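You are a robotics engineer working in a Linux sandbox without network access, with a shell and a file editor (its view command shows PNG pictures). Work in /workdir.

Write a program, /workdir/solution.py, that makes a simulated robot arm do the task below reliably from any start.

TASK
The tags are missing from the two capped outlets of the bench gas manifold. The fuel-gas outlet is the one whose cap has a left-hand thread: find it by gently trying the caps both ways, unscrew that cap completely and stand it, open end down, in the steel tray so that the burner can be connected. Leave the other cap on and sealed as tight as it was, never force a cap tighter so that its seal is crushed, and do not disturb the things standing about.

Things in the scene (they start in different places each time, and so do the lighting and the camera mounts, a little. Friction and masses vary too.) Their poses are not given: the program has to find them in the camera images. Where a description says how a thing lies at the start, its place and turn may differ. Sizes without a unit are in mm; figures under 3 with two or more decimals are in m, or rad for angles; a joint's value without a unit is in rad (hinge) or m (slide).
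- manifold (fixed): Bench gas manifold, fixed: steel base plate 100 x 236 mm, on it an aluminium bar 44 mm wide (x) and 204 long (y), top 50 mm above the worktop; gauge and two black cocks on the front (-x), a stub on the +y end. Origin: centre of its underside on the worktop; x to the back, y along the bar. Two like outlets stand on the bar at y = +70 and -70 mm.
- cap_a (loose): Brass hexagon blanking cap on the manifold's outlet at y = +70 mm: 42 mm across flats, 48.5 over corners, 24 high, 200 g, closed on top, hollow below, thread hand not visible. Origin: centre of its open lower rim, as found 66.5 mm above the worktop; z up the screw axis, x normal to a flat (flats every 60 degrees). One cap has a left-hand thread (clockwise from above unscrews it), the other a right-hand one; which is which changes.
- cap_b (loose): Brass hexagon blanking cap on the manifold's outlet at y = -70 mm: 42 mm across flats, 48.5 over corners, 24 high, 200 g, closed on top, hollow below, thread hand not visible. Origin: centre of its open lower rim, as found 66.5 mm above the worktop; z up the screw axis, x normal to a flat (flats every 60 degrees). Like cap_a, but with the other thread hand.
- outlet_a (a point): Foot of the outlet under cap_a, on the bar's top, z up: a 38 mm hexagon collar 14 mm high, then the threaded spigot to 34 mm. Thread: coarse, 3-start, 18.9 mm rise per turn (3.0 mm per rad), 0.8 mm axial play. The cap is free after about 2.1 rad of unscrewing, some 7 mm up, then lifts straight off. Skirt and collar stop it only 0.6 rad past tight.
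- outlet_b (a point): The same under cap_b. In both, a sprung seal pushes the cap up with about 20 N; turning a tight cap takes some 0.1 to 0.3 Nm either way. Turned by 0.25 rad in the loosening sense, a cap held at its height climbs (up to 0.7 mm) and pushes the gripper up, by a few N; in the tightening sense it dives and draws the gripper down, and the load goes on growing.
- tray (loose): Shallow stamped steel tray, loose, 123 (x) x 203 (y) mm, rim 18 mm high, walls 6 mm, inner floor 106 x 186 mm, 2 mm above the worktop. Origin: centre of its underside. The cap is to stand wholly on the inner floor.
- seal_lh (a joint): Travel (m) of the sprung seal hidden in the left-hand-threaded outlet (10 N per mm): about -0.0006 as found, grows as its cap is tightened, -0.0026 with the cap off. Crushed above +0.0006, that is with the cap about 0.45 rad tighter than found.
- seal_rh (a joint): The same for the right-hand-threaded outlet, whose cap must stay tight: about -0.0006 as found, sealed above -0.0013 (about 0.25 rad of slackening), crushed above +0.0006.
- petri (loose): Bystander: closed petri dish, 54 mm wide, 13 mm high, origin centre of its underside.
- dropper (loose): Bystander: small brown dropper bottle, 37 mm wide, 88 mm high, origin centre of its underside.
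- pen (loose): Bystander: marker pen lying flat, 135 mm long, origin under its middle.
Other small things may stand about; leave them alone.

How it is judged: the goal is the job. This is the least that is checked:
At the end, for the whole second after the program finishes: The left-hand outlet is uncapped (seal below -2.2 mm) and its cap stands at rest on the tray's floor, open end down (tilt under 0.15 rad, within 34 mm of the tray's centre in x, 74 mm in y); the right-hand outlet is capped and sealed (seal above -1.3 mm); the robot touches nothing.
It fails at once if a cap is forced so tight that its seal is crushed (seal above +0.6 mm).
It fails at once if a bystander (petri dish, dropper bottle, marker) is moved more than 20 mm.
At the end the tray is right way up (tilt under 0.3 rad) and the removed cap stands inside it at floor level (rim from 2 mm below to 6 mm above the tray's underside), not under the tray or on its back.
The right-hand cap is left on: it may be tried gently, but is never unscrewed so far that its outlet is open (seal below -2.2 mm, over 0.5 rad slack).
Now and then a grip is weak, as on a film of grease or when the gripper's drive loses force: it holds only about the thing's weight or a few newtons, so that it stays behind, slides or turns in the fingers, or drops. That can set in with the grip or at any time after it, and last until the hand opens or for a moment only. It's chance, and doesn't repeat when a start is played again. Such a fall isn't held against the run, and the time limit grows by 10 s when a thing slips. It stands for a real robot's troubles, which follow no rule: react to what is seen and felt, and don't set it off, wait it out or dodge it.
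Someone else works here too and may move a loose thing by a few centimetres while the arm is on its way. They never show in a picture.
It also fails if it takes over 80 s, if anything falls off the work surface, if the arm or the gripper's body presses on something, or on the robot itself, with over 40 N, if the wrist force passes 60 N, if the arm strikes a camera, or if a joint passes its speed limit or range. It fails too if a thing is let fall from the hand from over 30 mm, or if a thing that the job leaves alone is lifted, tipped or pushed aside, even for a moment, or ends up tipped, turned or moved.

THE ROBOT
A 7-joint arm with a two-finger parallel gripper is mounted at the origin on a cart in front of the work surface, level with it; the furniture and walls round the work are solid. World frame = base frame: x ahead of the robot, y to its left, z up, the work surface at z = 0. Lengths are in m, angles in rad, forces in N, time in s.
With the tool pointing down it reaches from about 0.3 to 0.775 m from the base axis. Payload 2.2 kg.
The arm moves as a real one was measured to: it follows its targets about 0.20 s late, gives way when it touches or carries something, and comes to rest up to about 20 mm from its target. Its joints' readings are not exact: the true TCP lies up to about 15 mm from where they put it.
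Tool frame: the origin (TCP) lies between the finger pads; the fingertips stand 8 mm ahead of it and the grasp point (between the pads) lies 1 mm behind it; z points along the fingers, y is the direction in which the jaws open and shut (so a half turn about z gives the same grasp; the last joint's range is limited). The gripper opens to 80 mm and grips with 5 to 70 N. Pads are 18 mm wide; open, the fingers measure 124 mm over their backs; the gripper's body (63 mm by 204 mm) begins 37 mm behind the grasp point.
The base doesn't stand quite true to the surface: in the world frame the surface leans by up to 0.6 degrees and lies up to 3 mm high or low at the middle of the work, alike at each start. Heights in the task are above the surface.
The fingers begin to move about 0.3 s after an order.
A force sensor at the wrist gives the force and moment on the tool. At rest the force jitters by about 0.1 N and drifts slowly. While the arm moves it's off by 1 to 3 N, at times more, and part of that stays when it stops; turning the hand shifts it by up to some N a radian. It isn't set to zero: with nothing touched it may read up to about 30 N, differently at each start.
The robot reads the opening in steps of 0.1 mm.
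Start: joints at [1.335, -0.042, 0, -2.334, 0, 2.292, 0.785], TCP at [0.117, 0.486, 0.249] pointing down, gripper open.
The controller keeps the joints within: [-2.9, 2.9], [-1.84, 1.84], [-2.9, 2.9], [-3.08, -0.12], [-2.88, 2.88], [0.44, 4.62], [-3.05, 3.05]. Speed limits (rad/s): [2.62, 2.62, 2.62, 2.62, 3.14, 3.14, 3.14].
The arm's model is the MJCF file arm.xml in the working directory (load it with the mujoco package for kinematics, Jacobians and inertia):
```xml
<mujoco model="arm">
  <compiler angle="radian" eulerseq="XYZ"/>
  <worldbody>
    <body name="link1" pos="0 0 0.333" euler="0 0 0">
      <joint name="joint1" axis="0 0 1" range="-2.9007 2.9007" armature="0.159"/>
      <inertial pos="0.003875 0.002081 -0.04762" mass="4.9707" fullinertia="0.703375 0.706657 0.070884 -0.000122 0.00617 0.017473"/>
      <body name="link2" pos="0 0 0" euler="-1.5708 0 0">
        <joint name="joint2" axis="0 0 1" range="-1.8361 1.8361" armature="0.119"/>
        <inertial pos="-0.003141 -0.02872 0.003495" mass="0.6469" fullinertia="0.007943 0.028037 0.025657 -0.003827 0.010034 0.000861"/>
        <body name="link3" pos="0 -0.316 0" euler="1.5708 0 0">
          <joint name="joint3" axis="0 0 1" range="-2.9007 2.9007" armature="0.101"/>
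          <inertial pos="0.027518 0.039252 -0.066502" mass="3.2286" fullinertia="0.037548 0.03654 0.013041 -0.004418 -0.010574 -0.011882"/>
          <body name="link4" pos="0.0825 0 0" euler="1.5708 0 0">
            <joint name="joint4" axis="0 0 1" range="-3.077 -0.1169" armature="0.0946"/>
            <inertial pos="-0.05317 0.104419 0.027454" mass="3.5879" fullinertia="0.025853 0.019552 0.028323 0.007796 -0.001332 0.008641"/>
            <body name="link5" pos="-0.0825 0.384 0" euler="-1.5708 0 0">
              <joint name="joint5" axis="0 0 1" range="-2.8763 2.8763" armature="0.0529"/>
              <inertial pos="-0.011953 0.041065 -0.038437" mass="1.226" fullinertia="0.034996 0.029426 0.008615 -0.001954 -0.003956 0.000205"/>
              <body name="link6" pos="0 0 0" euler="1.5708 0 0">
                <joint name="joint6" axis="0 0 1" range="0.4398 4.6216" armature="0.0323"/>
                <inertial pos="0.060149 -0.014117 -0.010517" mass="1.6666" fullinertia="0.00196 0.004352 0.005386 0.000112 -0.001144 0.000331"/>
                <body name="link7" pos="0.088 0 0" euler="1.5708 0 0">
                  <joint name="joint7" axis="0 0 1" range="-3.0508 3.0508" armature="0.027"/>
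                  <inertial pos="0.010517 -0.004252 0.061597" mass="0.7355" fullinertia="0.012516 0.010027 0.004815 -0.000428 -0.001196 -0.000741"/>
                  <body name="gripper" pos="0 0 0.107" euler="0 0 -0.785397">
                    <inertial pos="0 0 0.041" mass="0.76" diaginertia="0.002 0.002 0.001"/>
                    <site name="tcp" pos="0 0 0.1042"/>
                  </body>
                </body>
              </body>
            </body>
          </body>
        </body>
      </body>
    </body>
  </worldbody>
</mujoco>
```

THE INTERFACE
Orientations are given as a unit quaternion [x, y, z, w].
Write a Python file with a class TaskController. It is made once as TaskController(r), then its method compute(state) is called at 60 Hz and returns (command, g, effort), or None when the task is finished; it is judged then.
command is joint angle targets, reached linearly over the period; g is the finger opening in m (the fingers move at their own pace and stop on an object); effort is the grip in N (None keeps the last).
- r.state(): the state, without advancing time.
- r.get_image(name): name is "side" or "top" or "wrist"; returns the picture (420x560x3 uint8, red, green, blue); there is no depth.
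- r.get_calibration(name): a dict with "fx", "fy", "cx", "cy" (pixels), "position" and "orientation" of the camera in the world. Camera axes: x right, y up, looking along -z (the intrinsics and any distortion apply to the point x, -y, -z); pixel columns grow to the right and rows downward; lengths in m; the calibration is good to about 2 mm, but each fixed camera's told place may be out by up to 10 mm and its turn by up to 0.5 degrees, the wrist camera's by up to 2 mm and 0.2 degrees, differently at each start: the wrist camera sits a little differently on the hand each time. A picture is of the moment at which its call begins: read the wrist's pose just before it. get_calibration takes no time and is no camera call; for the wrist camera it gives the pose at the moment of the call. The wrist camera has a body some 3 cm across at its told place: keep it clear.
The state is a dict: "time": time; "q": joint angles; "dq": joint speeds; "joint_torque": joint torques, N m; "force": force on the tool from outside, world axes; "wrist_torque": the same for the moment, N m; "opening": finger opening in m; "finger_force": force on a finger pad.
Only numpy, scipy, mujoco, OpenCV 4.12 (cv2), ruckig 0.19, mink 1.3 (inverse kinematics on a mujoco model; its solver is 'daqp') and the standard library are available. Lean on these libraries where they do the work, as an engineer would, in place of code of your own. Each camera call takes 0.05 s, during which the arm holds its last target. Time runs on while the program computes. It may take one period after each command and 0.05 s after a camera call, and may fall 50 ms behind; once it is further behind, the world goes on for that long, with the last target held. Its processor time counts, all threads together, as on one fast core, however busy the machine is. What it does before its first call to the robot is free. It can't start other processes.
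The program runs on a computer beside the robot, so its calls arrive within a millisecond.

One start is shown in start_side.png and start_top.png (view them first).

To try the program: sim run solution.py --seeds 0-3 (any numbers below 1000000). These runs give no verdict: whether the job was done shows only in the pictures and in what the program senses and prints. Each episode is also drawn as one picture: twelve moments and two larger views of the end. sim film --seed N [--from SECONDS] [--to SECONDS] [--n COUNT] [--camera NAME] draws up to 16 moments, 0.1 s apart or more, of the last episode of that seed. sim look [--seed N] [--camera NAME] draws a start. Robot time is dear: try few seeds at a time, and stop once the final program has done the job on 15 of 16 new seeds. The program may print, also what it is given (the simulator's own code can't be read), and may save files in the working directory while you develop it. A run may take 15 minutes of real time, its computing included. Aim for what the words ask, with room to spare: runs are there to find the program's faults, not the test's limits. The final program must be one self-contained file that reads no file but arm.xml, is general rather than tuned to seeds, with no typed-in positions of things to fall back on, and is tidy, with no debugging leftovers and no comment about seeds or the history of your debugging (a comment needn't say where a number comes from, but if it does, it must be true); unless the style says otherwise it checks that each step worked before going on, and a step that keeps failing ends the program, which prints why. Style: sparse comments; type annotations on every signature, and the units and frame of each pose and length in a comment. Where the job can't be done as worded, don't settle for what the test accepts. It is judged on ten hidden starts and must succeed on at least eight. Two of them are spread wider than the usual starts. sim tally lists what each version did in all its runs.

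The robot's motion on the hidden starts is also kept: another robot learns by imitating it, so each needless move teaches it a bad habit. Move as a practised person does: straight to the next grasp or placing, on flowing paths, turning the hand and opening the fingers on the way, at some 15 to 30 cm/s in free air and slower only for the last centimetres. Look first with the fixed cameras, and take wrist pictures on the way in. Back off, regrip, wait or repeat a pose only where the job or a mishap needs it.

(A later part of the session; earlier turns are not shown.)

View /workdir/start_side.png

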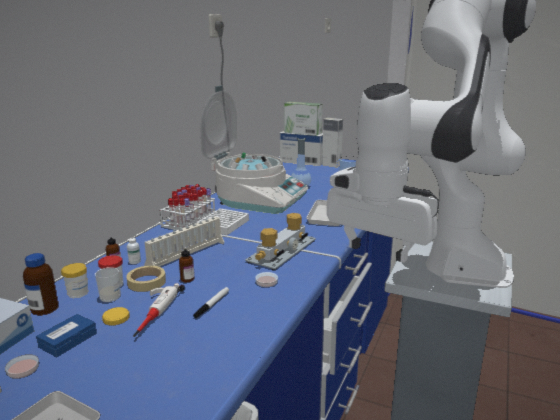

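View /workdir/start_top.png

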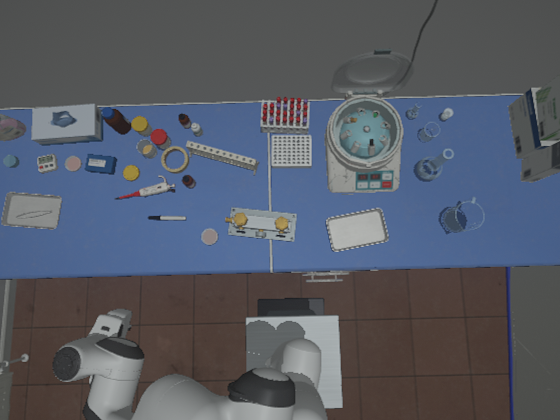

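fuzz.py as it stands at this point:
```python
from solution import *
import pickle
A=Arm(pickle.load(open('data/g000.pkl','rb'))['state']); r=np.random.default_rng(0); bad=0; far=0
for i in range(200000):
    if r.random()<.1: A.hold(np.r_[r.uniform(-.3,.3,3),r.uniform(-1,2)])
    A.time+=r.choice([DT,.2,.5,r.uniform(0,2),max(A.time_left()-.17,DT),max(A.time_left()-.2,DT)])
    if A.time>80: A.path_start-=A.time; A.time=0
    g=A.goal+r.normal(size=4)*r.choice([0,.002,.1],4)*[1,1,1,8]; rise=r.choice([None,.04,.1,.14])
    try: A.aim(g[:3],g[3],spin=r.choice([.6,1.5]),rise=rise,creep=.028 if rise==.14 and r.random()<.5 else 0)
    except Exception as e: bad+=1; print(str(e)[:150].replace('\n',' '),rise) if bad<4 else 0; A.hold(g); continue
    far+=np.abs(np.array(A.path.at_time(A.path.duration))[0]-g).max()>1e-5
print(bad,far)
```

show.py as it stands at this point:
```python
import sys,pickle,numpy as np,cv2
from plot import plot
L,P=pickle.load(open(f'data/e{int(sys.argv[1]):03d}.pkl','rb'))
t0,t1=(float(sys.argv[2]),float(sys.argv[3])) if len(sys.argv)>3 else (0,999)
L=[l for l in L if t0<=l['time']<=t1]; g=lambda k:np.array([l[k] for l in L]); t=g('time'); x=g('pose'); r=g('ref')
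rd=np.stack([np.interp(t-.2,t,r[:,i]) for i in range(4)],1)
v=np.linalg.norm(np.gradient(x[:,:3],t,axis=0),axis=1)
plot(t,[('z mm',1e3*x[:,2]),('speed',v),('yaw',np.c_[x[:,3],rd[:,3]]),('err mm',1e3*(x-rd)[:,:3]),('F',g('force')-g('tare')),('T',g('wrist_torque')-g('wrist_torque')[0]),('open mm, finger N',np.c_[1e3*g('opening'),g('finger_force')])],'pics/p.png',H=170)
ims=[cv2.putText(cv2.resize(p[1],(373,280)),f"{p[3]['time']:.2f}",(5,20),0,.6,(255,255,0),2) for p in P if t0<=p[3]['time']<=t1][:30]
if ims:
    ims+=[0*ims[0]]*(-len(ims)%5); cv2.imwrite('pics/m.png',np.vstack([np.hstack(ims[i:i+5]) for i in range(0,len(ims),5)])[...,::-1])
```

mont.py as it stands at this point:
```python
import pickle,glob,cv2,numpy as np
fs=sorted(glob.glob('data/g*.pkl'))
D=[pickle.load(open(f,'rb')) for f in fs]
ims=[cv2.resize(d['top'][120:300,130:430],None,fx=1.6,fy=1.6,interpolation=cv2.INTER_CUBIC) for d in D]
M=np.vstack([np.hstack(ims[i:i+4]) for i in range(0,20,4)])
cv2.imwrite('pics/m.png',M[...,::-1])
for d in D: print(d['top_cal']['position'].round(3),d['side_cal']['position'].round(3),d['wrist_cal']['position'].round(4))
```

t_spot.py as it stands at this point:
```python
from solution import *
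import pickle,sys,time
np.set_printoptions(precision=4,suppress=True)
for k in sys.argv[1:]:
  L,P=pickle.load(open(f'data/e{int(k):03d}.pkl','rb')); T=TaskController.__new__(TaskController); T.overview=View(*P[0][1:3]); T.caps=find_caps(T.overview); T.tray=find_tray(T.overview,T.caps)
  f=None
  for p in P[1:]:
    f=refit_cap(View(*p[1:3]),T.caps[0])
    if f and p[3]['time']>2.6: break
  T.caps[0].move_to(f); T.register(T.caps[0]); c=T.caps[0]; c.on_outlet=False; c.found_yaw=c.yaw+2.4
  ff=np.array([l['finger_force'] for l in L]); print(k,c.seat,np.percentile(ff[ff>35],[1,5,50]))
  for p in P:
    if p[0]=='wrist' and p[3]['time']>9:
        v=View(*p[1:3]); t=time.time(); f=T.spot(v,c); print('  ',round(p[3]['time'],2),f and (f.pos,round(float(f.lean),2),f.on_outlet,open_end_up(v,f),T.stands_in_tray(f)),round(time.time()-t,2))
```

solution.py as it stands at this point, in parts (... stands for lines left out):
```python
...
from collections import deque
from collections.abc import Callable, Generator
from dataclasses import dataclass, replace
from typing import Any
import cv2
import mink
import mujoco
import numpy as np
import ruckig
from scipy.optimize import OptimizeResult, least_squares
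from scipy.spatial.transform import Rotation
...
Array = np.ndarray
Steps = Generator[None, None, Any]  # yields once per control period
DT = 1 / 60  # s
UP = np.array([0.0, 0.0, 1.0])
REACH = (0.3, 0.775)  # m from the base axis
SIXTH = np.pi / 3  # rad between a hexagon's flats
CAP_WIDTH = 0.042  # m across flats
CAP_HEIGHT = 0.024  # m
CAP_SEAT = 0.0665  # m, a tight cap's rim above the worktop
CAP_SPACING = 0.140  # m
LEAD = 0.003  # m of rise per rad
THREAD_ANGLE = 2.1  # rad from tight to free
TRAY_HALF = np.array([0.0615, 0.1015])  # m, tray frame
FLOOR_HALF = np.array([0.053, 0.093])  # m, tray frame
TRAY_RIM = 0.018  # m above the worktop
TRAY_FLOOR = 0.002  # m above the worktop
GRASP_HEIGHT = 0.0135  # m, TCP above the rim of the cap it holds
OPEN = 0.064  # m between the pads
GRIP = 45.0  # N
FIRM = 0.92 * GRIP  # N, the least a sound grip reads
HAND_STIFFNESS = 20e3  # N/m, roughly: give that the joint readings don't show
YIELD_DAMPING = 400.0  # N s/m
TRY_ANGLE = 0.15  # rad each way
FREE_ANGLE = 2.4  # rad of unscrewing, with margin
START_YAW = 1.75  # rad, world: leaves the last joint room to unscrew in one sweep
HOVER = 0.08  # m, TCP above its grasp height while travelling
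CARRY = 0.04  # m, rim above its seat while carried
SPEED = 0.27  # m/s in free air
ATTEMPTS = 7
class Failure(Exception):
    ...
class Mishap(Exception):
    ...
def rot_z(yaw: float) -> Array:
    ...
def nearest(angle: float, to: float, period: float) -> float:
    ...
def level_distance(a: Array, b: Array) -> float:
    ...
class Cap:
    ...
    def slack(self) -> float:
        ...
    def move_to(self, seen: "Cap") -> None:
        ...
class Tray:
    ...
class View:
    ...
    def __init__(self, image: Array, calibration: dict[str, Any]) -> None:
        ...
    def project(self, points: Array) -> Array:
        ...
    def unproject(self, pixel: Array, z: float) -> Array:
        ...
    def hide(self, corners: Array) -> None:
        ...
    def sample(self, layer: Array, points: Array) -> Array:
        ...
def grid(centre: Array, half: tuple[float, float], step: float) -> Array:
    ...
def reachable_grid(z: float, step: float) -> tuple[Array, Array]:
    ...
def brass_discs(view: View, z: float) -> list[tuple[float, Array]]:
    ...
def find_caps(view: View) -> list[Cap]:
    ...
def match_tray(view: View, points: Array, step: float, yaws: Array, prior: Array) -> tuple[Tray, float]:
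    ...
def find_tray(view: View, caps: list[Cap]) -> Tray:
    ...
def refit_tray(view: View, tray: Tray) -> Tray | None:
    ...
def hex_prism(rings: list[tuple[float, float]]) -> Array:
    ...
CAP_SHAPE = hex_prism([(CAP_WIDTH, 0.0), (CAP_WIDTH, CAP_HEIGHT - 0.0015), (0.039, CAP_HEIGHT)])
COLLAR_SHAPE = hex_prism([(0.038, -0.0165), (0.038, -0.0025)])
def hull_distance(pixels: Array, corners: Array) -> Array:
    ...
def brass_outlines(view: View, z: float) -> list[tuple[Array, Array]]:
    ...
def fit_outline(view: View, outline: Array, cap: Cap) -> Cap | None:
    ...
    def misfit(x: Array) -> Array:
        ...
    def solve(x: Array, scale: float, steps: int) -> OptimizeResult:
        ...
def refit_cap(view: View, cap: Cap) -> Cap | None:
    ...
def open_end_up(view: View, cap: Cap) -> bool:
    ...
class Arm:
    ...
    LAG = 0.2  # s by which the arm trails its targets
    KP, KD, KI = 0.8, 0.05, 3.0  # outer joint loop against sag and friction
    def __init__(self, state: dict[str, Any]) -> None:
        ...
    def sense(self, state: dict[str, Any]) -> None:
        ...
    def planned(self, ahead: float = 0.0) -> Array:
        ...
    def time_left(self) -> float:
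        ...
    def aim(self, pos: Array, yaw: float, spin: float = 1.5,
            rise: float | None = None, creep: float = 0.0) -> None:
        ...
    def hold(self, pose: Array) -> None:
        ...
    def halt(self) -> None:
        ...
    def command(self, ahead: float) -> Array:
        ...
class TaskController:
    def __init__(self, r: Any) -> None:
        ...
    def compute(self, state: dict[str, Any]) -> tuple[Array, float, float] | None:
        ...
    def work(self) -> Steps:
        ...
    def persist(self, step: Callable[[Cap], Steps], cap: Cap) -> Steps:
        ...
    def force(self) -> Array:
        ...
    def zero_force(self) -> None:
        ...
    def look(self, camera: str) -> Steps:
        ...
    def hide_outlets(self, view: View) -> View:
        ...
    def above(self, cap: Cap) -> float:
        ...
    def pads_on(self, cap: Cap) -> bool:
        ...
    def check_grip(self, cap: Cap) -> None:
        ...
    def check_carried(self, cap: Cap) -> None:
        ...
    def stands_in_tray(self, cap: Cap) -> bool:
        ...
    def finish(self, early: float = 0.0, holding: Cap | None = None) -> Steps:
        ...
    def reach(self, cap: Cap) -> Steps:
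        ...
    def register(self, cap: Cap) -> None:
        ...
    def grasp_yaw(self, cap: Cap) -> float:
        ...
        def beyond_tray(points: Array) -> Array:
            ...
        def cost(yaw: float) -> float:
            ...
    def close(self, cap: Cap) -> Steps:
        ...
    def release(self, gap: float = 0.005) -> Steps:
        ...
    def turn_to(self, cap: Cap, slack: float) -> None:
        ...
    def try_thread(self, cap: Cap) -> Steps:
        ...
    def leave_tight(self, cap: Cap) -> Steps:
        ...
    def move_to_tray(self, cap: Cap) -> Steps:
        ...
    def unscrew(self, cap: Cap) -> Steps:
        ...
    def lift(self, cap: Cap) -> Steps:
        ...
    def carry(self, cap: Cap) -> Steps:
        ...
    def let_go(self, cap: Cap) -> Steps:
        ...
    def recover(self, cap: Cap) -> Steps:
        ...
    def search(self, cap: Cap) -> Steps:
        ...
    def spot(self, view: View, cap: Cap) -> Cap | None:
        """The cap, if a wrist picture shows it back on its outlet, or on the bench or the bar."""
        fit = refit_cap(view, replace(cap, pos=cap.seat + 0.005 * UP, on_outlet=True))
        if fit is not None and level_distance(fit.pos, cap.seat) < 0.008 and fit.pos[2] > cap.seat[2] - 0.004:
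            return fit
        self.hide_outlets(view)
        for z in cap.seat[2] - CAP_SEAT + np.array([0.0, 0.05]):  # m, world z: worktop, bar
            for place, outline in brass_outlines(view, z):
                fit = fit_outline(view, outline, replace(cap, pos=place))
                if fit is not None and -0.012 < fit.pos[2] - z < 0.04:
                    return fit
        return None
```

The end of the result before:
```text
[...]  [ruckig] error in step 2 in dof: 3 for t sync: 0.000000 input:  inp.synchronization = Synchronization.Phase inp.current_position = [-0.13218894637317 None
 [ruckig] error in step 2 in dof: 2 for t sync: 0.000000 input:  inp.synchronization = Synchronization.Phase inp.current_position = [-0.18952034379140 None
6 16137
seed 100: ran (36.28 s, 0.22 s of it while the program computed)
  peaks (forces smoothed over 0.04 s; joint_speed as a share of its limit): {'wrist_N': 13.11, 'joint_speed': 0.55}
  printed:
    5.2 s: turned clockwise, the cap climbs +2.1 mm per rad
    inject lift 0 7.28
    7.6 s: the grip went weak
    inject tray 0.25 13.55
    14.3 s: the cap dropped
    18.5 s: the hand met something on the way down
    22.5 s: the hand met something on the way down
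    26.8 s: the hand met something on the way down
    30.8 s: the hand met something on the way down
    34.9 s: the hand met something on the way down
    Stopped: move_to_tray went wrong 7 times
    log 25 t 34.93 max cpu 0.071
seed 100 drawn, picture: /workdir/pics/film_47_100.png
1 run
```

```bash
cd /workdir; sed -i 's/^        request.max_jerk = .*/&\n        request.minimum_duration = DT/' solution.py; python fuzz.py; python show.py 25 13 35; python - <<'E'
import pickle,cv2,numpy as np
L,P=pickle.load(open('/workdir/data/e025.pkl','rb'))
P=[p for p in P if p[3]['time']>14 and p[0]=='wrist']; ims=[cv2.putText(p[1].copy(),f"{p[3]['time']:.1f}",(5,20),0,.6,(255,255,0),2) for p in P[::max(1,len(P)//9)][:9]]
cv2.imwrite('/workdir/pics/m.png',np.vstack([np.hstack(ims[i:i+3]) for i in range(0,9,3)])[...,::-1])
E
```

View /workdir/pics/m.png

View /workdir/pics/p.png

```text
0 16135
```

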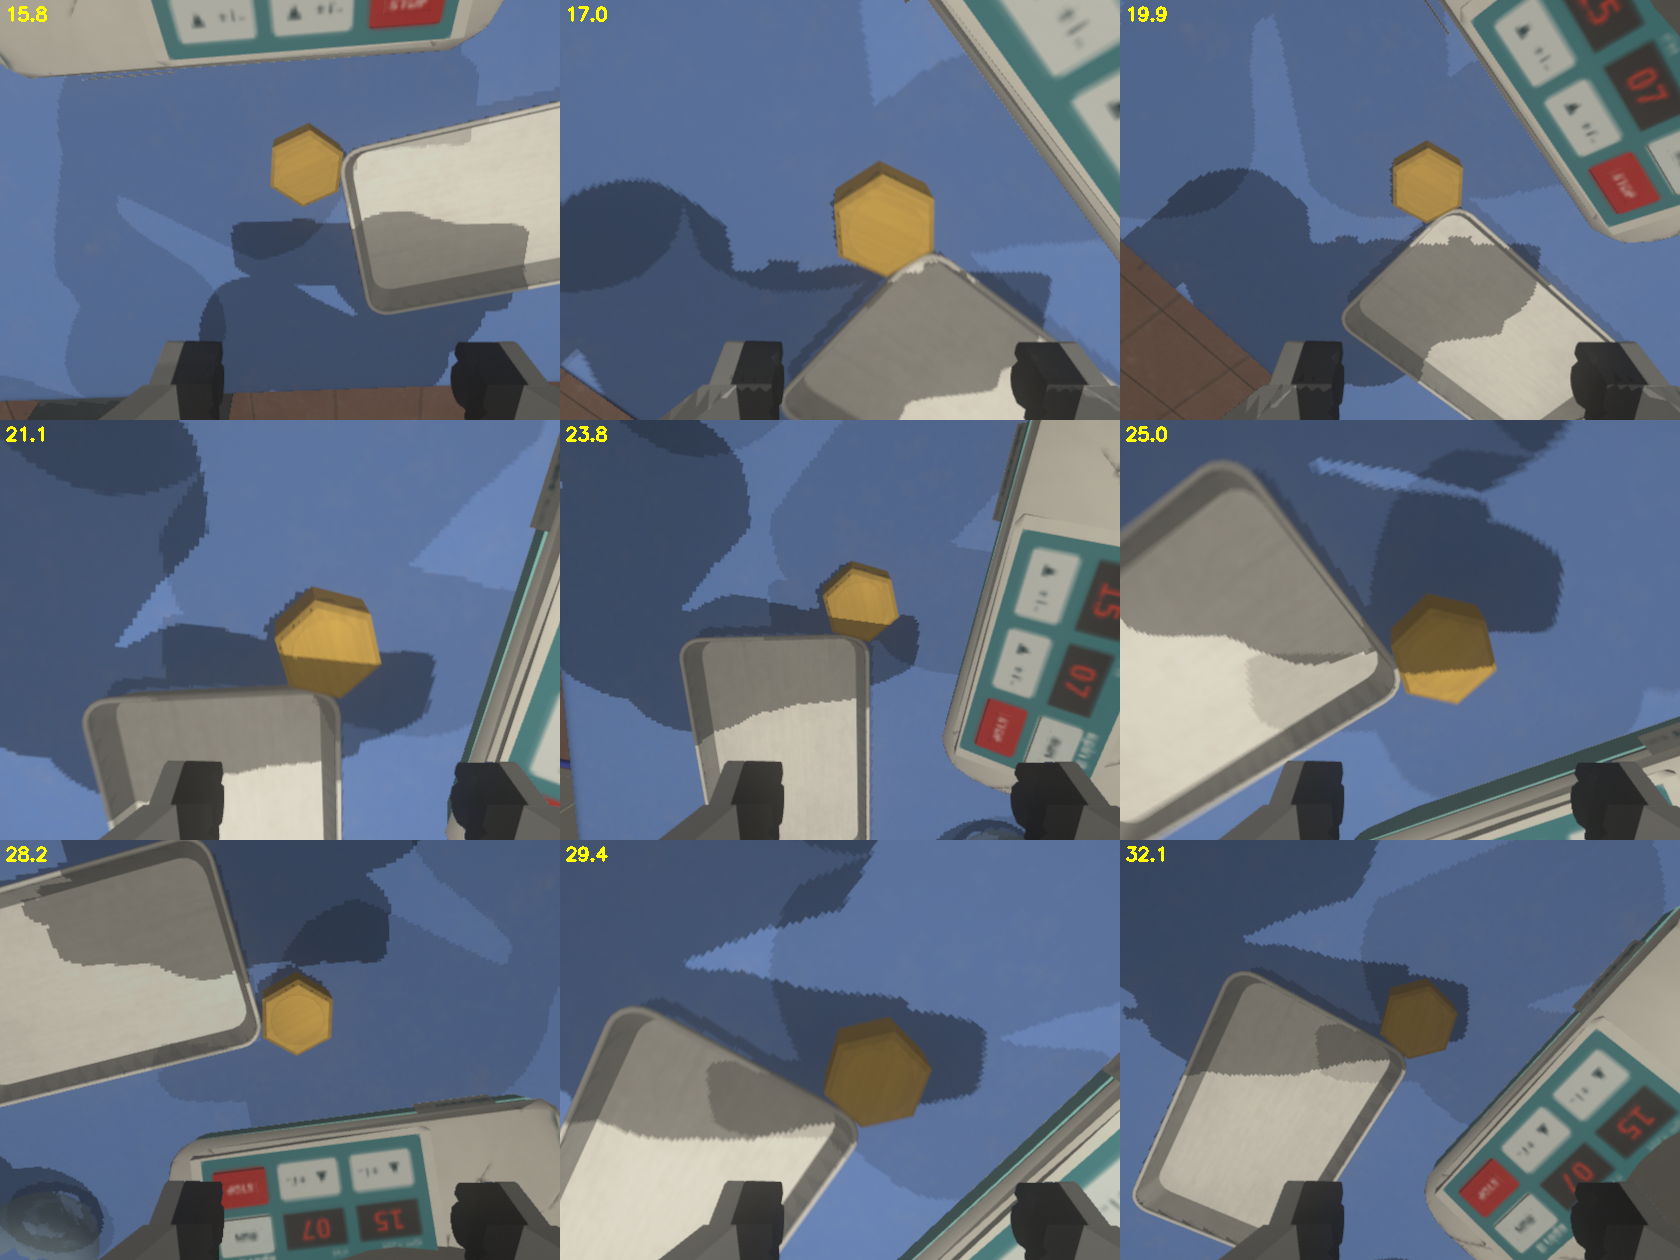

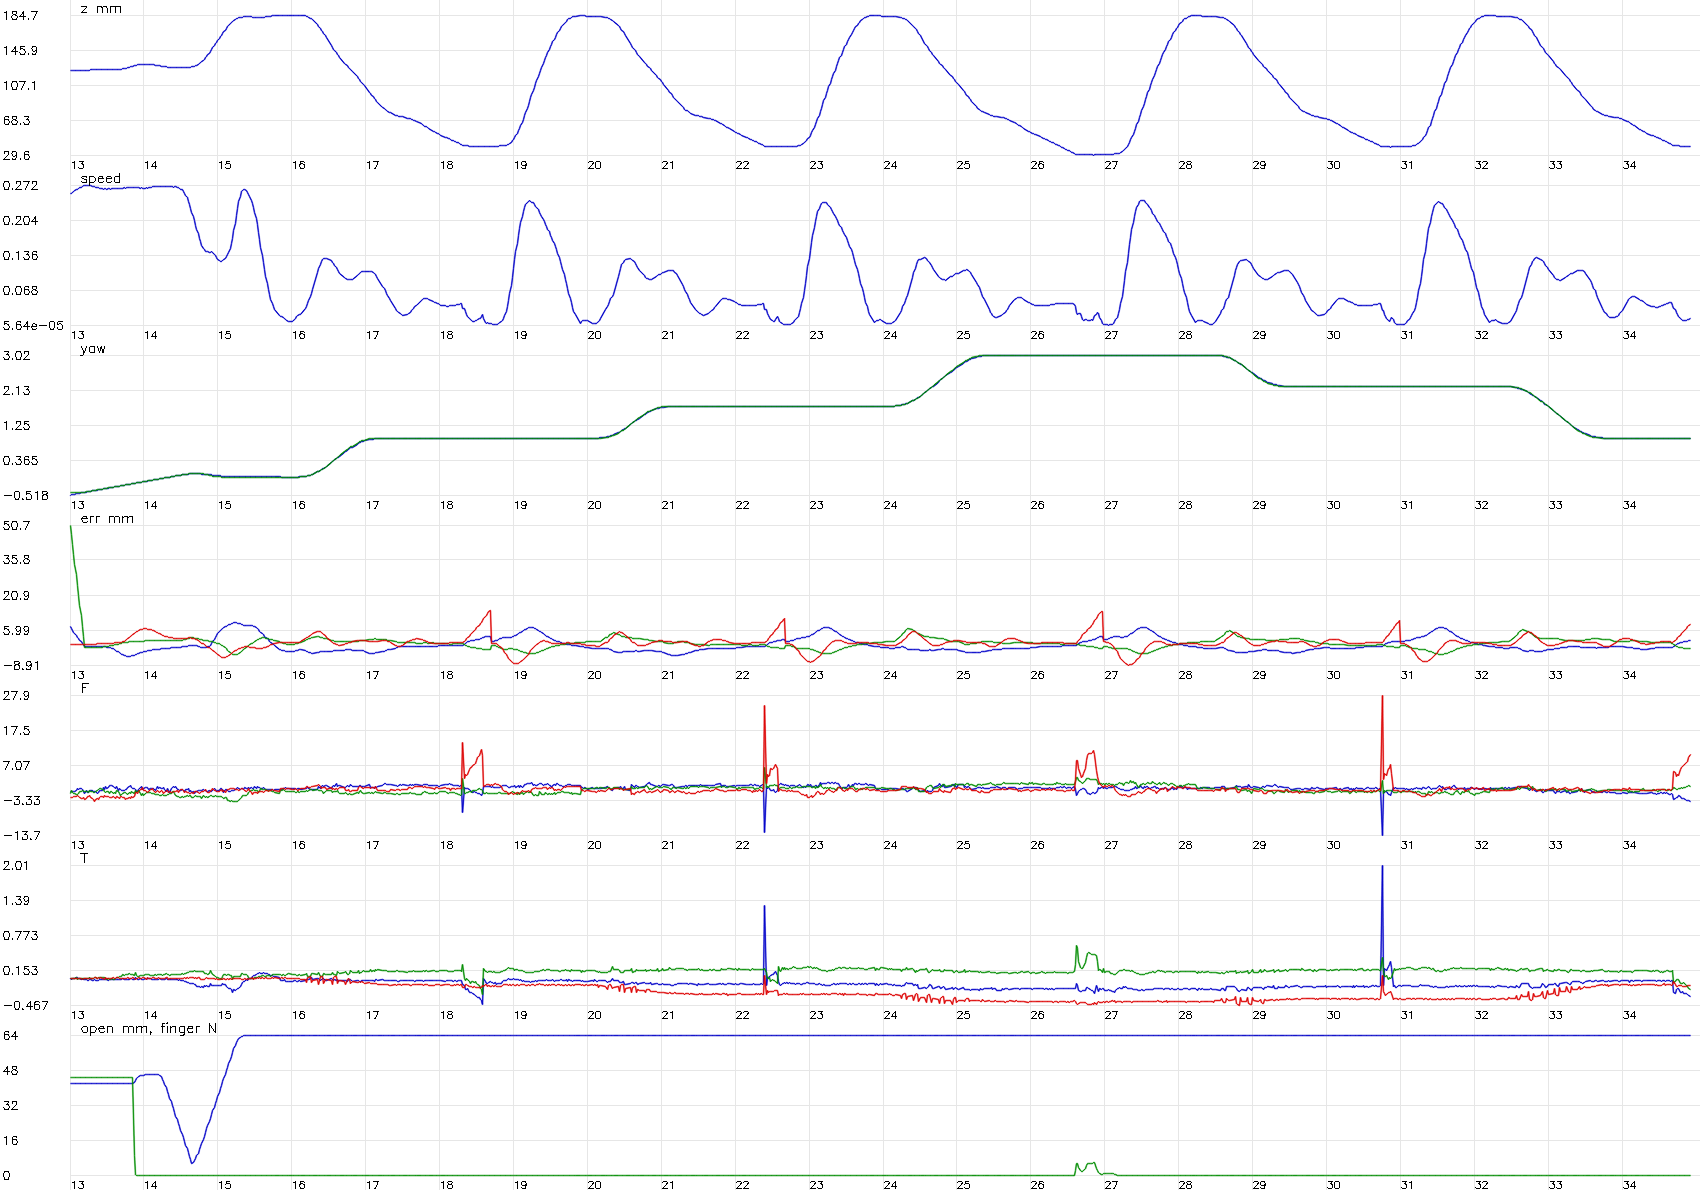

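```bash
cd /workdir; sed -i "s/p\[3\]\['time'\]>9:/7.7<p[3]['time']<10.5:/" t_spot.py; python t_spot.py 23 24 25
time (for s in $(seq 200 279); do echo $s; done | xargs -P4 -I{} sim look --seed {} --camera top >/dev/null); ls pics | grep look | head -3
cat > t_look.py <<'E'
from solution import *
import pickle,glob,re
np.set_printoptions(precision=3,suppress=True)
D=[pickle.load(open(f,'rb')) for f in sorted(glob.glob('data/g*.pkl'))]; cal=dict(D[0]['top_cal']); cal['position']=np.mean([d['top_cal']['position'] for d in D],0); cal['orientation']=Rotation.from_quat([d['top_cal']['orientation'] for d in D]).mean().as_quat()
R=[]
for f in glob.glob('pics/look_2??*.png'):
    im=cv2.imread(f)[...,::-1].copy(); v=View(im,cal); i=im.astype(int)
    red=(i[...,0]>1.9*i[...,1])&(i[...,0]>80); red[:170]=0; red[215:]=0; red[:,:355]=0; red[:,420:]=0
    n,_,st,ce=cv2.connectedComponentsWithStats(red.astype('u1')); k=1+st[1:,4].argmax(); off=np.array([.593,-.337,.05])-v.unproject(ce[k],.05)
    try: c=find_caps(v); t=find_tray(v,c)
    except Failure as e: print(f,e); continue
    b=c[1].pos+off; R.append((re.findall(r'\d+',f)[0],round(level_distance(b,np.array([.635,-.14])),3),b[:2],(t.pos+off)[:2],round(float(t.yaw),2),round(c[0].bar_yaw-1.57,2)))
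print(len(R))
for r in sorted(R,key=lambda r:r[1])[:5]: print(r)
print()
for r in sorted(R,key=lambda r:-r[3][0])[:4]+sorted(R,key=lambda r:r[3][0])[:2]+sorted(R,key=lambda r:-abs(r[5]))[:2]: print(r)
E
python t_look.py
```

```text
23 [0.5149 0.22   0.079 ] [44.6009 44.6341 44.9601]
   8.63 (array([0.5131, 0.221 , 0.0776]), 0.0, True, False, False) 0.02
   8.8 (array([0.5136, 0.2202, 0.0774]), 0.0, True, False, False) 0.02
   8.98 (array([0.5137, 0.2201, 0.0771]), 0.0, True, False, False) 0.02
   9.17 (array([0.5139, 0.2202, 0.0772]), 0.0, True, False, False) 0.02
   9.33 (array([0.5136, 0.2207, 0.0769]), 0.0, True, False, False) 0.02
24 [0.5788 0.2004 0.07  ] [43.1781 43.1787 44.4848]
   8.83 None 0.02
   9.02 (array([0.5732, 0.2029, 0.0768]), 0.0, True, False, False) 0.03
   9.2 (array([0.5728, 0.2027, 0.076 ]), 0.0, True, False, False) 0.03
   9.38 (array([0.5732, 0.2025, 0.0754]), 0.0, True, False, False) 0.04
   9.55 (array([0.5734, 0.2026, 0.0757]), 0.0, True, False, False) 0.03
25 [0.5787 0.2007 0.0704] [43.7704 44.4629 44.5486]
   8.97 None 0.04
   9.15 (array([0.5733, 0.2028, 0.077 ]), 0.0, True, False, False) 0.03
   9.32 (array([0.5732, 0.2026, 0.0765]), 0.0, True, False, False) 0.03
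   9.5 (array([0.5733, 0.2025, 0.0755]), 0.0, True, False, False) 0.03
   9.68 (array([0.5733, 0.2026, 0.0752]), 0.0, True, False, False) 0.03
look_1.png
look_10.png
look_11.png
0


real	2m20.659s
user	0m3.336s
sys	0m0.828s
```

```bash
cd /workdir; sed -i 's/level_distance(fit.pos, cap.seat) < 0.008/level_distance(fit.pos, cap.seat) < 0.014/' solution.py; ls pics | grep -c look; ls pics | grep look | sort -V | tail -3; sim look --seed 200 --camera top; python -c "
import cv2;print(cv2.imread('pics/look_10.png').shape)"
```

```text
81
look_79.png
look_80.png
look_81.png
picture: /workdir/pics/look_82.png
(420, 560, 3)
```

```bash
cd /workdir; sed -i "s#glob.glob('pics/look_2??\*.png')#[f'pics/look_{i}.png' for i in range(2,82)]#" t_look.py; python t_look.py
```

```text
80
('39', 0.112, array([ 0.55 , -0.066]), array([ 0.491, -0.347]), 0.12, np.float64(0.58))
('41', 0.113, array([ 0.539, -0.08 ]), array([ 0.441, -0.418]), -0.25, np.float64(-0.38))
('17', 0.119, array([ 0.59, -0.03]), array([ 0.456, -0.399]), -0.12, np.float64(0.16))
('76', 0.12, array([ 0.543, -0.063]), array([ 0.442, -0.395]), -0.25, np.float64(0.05))
('54', 0.122, array([ 0.576, -0.033]), array([ 0.41 , -0.319]), -0.25, np.float64(0.22))

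('11', 0.227, array([ 0.431, -0.04 ]), array([ 0.517, -0.365]), 0.12, np.float64(-0.38))
('23', 0.21, array([ 0.427, -0.169]), array([ 0.515, -0.437]), 0.25, np.float64(-0.45))
('46', 0.171, array([ 0.464, -0.134]), array([ 0.509, -0.397]), -0.25, np.float64(-0.31))
('10', 0.276, array([0.493, 0.096]), array([ 0.508, -0.367]), 0.12, np.float64(0.07))
('55', 0.258, array([0.569, 0.109]), array([ 0.381, -0.377]), -0.12, np.float64(0.22))
('68', 0.19, array([ 0.474, -0.039]), array([ 0.385, -0.358]), -0.12, np.float64(-0.6))
('79', 0.167, array([ 0.486, -0.066]), array([ 0.432, -0.284]), -0.12, np.float64(-0.74))
('26', 0.208, array([ 0.444, -0.056]), array([ 0.456, -0.391]), 0.0, np.float64(-0.69))
```

```bash
cd /workdir; cat > ident.py <<'E'
import subprocess,cv2,numpy as np
for i in (39,41,11,23,79):
    ref=cv2.imread(f'pics/look_{i}.png').astype(int)
    for d in (0,1,-1,2,-2,3,-3):
        s=i+198+d; f=subprocess.run(['sim','look','--seed',str(s),'--camera','top'],capture_output=True,text=True).stdout.split()[-1]
        if np.abs(cv2.imread(f)-ref).mean()<2.5: print(s,end=','); break
E
S=$(python ident.py); echo $S; sim run solution.py --seeds ${S}300-302 2>&1
```

```text
237,239,209,221,277,
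seed 237: ran (14.14 s, 0.09 s of it while the program computed)
  peaks (forces smoothed over 0.04 s; joint_speed as a share of its limit): {'wrist_N': 12.28, 'joint_speed': 0.45}; upsets: ['tray was moved 26 mm at 9.2 s']
  printed:
    5.3 s: turned clockwise, the cap climbs +2.4 mm per rad
    Done: the left-hand cap stands in the tray.
seed 239: ran (14.88 s, 0.08 s of it while the program computed)
  peaks (forces smoothed over 0.04 s; joint_speed as a share of its limit): {'wrist_N': 10.06, 'joint_speed': 0.45}; upsets: ['tray was moved 24 mm at 9.4 s']
  printed:
    5.6 s: turned clockwise, the cap climbs +2.6 mm per rad
    Done: the left-hand cap stands in the tray.
seed 209: ran (19.06 s, 0.09 s of it while the program computed)
  peaks (forces smoothed over 0.04 s; joint_speed as a share of its limit): {'wrist_N': 11.5, 'joint_speed': 0.45}
  printed:
    5.2 s: turned clockwise, the cap climbs -1.8 mm per rad
    7.0 s: the right-hand cap is seen +0.00 rad from how it was found
    10.4 s: turned clockwise, the cap climbs +3.3 mm per rad
    Done: the left-hand cap stands in the tray.
seed 221: ran (14.32 s, 0.1 s of it while the program computed)
  peaks (forces smoothed over 0.04 s; joint_speed as a share of its limit): {'wrist_N': 12.01, 'joint_speed': 0.45}; upsets: ['tray was moved 17 mm at 9.3 s']
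  printed:
    5.5 s: turned clockwise, the cap climbs +2.2 mm per rad
    Done: the left-hand cap stands in the tray.
seed 277: ran (14.65 s, 0.1 s of it while the program computed)
  peaks (forces smoothed over 0.04 s; joint_speed as a share of its limit): {'wrist_N': 7.76, 'joint_speed': 0.45}
  printed:
    5.6 s: turned clockwise, the cap climbs +2.7 mm per rad
    Done: the left-hand cap stands in the tray.
seed 300: ran (18.94 s, 0.07 s of it while the program computed)
  peaks (forces smoothed over 0.04 s; joint_speed as a share of its limit): {'wrist_N': 13.37, 'joint_speed': 0.45}; upsets: ['tray was moved 15 mm at 13.8 s']
  printed:
    5.0 s: turned clockwise, the cap climbs -1.5 mm per rad
    6.8 s: the right-hand cap is seen +0.01 rad from how it was found
    10.1 s: turned clockwise, the cap climbs +3.1 mm per rad
    Done: the left-hand cap stands in the tray.
seed 301: ran (18.97 s, 0.08 s of it while the program computed)
  peaks (forces smoothed over 0.04 s; joint_speed as a share of its limit): {'wrist_N': 10.35, 'joint_speed': 0.45}; upsets: ['tray was moved 23 mm at 13.8 s']
  printed:
    5.5 s: turned clockwise, the cap climbs -1.6 mm per rad
    7.3 s: the right-hand cap is seen +0.02 rad from how it was found
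    10.6 s: turned clockwise, the cap climbs +3.3 mm per rad
    Done: the left-hand cap stands in the tray.
seed 302: ran (14.87 s, 0.16 s of it while the program computed)
  peaks (forces smoothed over 0.04 s; joint_speed as a share of its limit): {'wrist_N': 10.07, 'joint_speed': 0.45}; upsets: ['tray was moved 35 mm at 9.2 s']
  printed:
    5.3 s: turned clockwise, the cap climbs +2.6 mm per rad
    Done: the left-hand cap stands in the tray.
seed 209 drawn, picture: /workdir/pics/film_55_209.png
seed 221 drawn, picture: /workdir/pics/film_55_221.png
seed 237 drawn, picture: /workdir/pics/film_55_237.png
seed 239 drawn, picture: /workdir/pics/film_55_239.png
seed 277 drawn, picture: /workdir/pics/film_55_277.png
seed 300 drawn, picture: /workdir/pics/film_55_300.png
seed 301 drawn, picture: /workdir/pics/film_55_301.png
seed 302 drawn, picture: /workdir/pics/film_55_302.png
8 run
```

```bash
cd /workdir; sim run solution.py --seeds 303-310 2>&1 | grep -v drawn; python - <<'E'
import glob,cv2,numpy as np,os,re
S=[237,239,209,221,277]+list(range(300,311)); ims=[]
for s in S:
    im=cv2.imread(max(glob.glob(f'pics/film_*_{s}.png'),key=os.path.getmtime)); a=cv2.resize(im[675:,:600],(267,200)); b=cv2.resize(im[815:985,800:1060],(306,200),interpolation=cv2.INTER_CUBIC)
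    ims.append(cv2.putText(np.hstack([a,b]),str(s),(5,190),0,.6,(0,255,255),2))
ims+=[0*ims[0]]*2
cv2.imwrite('pics/m.png',np.vstack([np.hstack(ims[i:i+3]) for i in range(0,18,3)]))
E
sim tally solution.py
```

View /workdir/pics/m.png

```text
seed 303: ran (19.56 s, 0.14 s of it while the program computed)
  peaks (forces smoothed over 0.04 s; joint_speed as a share of its limit): {'wrist_N': 11.23, 'joint_speed': 0.45}
  printed:
    5.7 s: turned clockwise, the cap climbs -1.5 mm per rad
    7.6 s: the right-hand cap is seen +0.02 rad from how it was found
    10.9 s: turned clockwise, the cap climbs +2.8 mm per rad
    Done: the left-hand cap stands in the tray.
seed 304: ran (16.46 s, 0.09 s of it while the program computed)
  peaks (forces smoothed over 0.04 s; joint_speed as a share of its limit): {'wrist_N': 10.99, 'joint_speed': 0.45}
  printed:
    5.0 s: the grip went weak
    7.4 s: turned clockwise, the cap climbs +2.2 mm per rad
    Done: the left-hand cap stands in the tray.
seed 305: ran (18.98 s, 0.1 s of it while the program computed)
  peaks (forces smoothed over 0.04 s; joint_speed as a share of its limit): {'wrist_N': 11.89, 'joint_speed': 0.45}; upsets: ['tray was moved 32 mm at 13.6 s']
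  printed:
    5.2 s: turned clockwise, the cap climbs -1.8 mm per rad
    7.0 s: the right-hand cap is seen +0.02 rad from how it was found
    10.4 s: turned clockwise, the cap climbs +2.8 mm per rad
    Done: the left-hand cap stands in the tray.
seed 306: ran (18.71 s, 0.09 s of it while the program computed)
  peaks (forces smoothed over 0.04 s; joint_speed as a share of its limit): {'wrist_N': 13.25, 'joint_speed': 0.45}; upsets: ['tray was moved 31 mm at 7.9 s']
  printed:
    5.0 s: turned clockwise, the cap climbs -1.4 mm per rad
    6.9 s: the right-hand cap is seen +0.00 rad from how it was found
    10.2 s: turned clockwise, the cap climbs +3.1 mm per rad
    Done: the left-hand cap stands in the tray.
seed 307: ran (20.57 s, 0.07 s of it while the program computed)
  peaks (forces smoothed over 0.04 s; joint_speed as a share of its limit): {'wrist_N': 14.4, 'joint_speed': 0.49}
  printed:
    4.7 s: the grip went weak
    7.1 s: turned clockwise, the cap climbs -2.9 mm per rad
    8.9 s: the right-hand cap is seen +0.01 rad from how it was found
    12.2 s: turned clockwise, the cap climbs +2.7 mm per rad
    Done: the left-hand cap stands in the tray.
seed 308: ran (16.55 s, 0.08 s of it while the program computed)
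  peaks (forces smoothed over 0.04 s; joint_speed as a share of its limit): {'wrist_N': 10.32, 'joint_speed': 0.45}; upsets: ['tray was moved 21 mm at 10.9 s']
  printed:
    4.1 s: the grip went weak
    6.6 s: turned clockwise, the cap climbs +2.1 mm per rad
    Done: the left-hand cap stands in the tray.
seed 309: ran (14.62 s, 0.08 s of it while the program computed)
  peaks (forces smoothed over 0.04 s; joint_speed as a share of its limit): {'wrist_N': 8.17, 'joint_speed': 0.45}
  printed:
    5.1 s: turned clockwise, the cap climbs +2.6 mm per rad
    Done: the left-hand cap stands in the tray.
seed 310: ran (14.13 s, 0.1 s of it while the program computed)
  peaks (forces smoothed over 0.04 s; joint_speed as a share of its limit): {'wrist_N': 9.48, 'joint_speed': 0.45}
  printed:
    5.3 s: turned clockwise, the cap climbs +2.4 mm per rad
    Done: the left-hand cap stands in the tray.
8 run
versions 1-2: 21 runs
version 3, dev.py: 1 runs, on seeds 16; peak wrist force 12 N, highest fall 0 mm, largest shift of a thing to be left alone 0 mm
version 4, dev.py: 2 runs, on seeds 1,3; peak wrist force 12 N, highest fall 0 mm, largest shift of a thing to be left alone 0 mm
version 5, dev.py: 2 runs, on seeds 0,2; peak wrist force 13 N, highest fall 0 mm, largest shift of a thing to be left alone 0 mm
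version 6, dev.py: 4 runs, on seeds 4-7; peak wrist force 13 N, highest fall 0 mm, largest shift of a thing to be left alone 0 mm
version 7, inj1.py: 1 runs, on seeds 5; peak wrist force 61 N, highest fall 64 mm, largest shift of a thing to be left alone 0 mm
version 8, inj2.py: 1 runs, on seeds 6; peak wrist force 40 N, highest fall 81 mm, largest shift of a thing to be left alone 0 mm
version 9, inj1.py: 2 runs, on seeds 5,8; peak wrist force 13 N, highest fall 62 mm, largest shift of a thing to be left alone 0 mm
version 10, inj2.py: 2 runs, on seeds 6,9; peak wrist force 12 N, highest fall 73 mm, largest shift of a thing to be left alone 0 mm
version 11, dev.py: 8 runs, on seeds 100-107; peak wrist force 14 N, highest fall 0 mm, largest shift of a thing to be left alone 0 mm
version 12, inj1.py: 2 runs, on seeds 8,100; peak wrist force 13 N, highest fall 90 mm, largest shift of a thing to be left alone 0 mm
version 13, inj1.py: 1 runs, on seeds 100; peak wrist force 13 N, highest fall 90 mm, largest shift of a thing to be left alone 0 mm
version 14, solution.py as it stands: 16 runs, on seeds 209,221,237,239,277,300-310; peak wrist force 14 N, highest fall 0 mm, largest shift of a thing to be left alone 0 mm
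```

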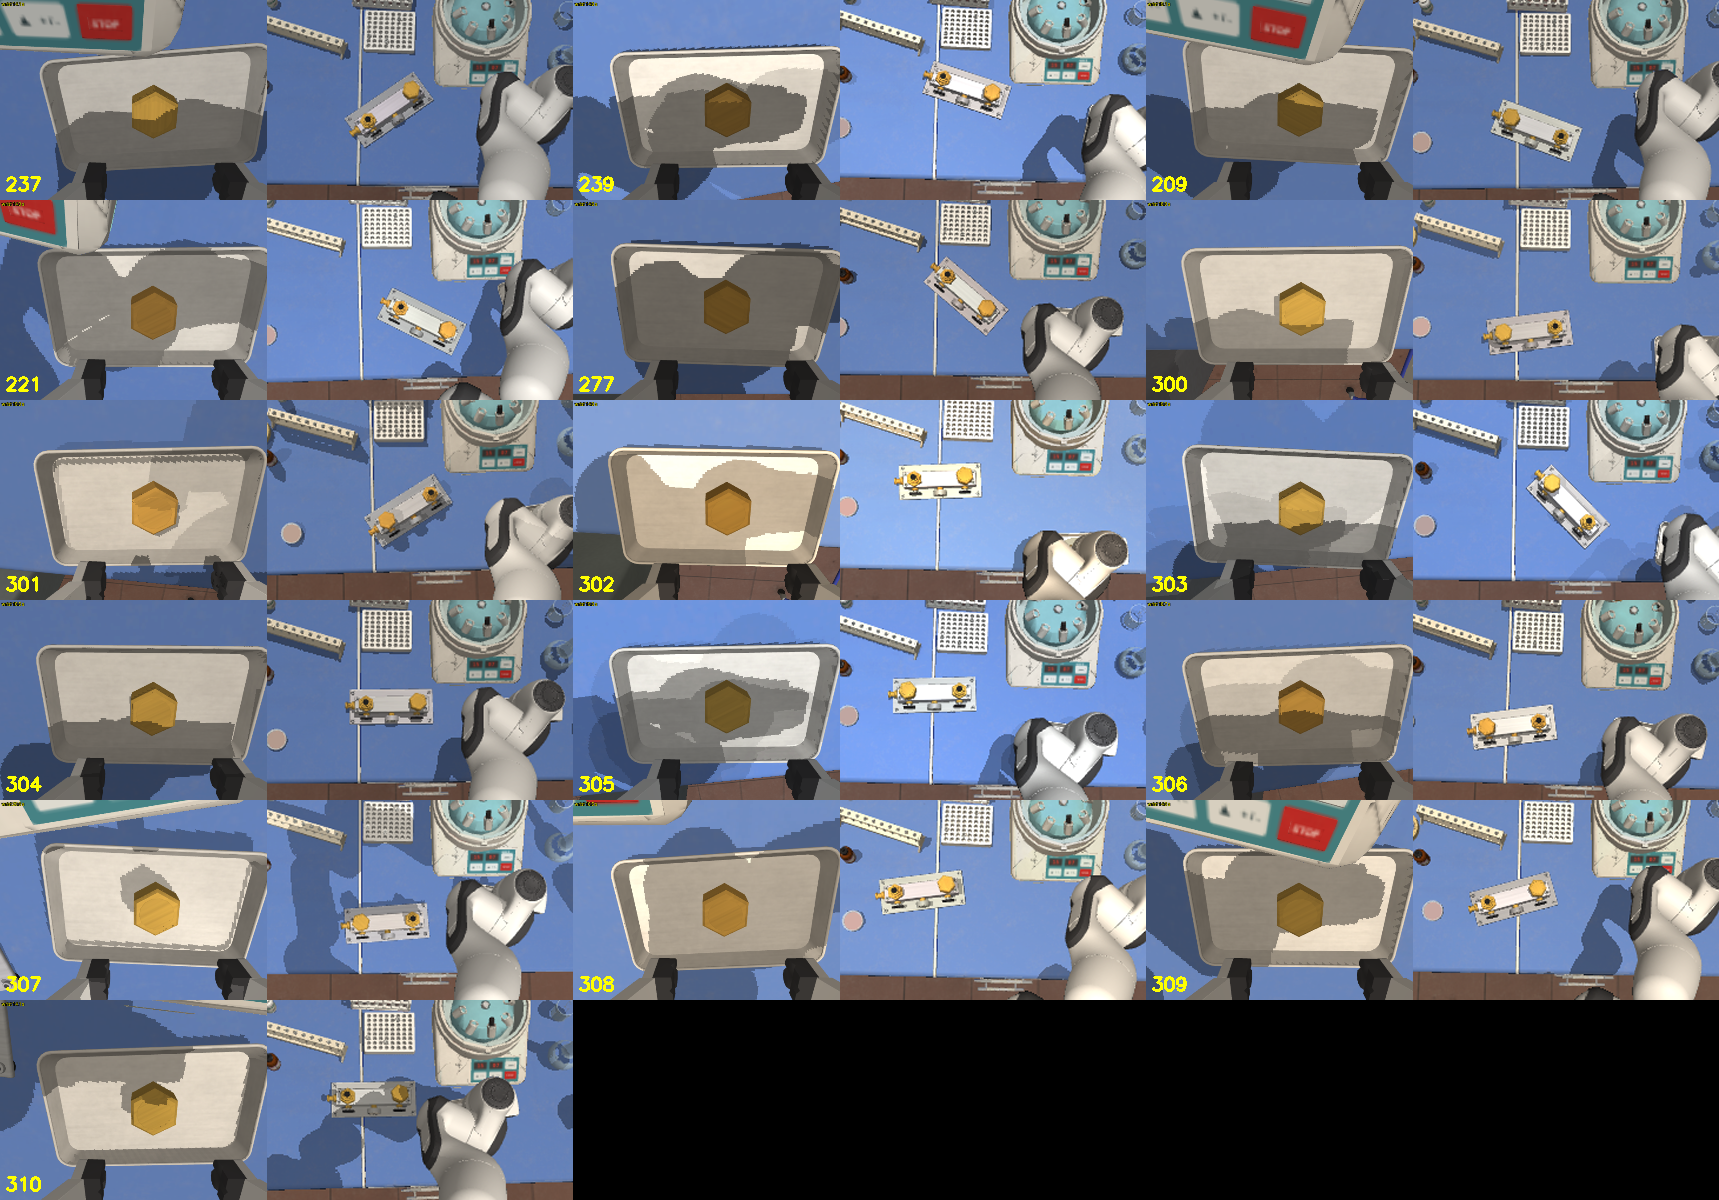

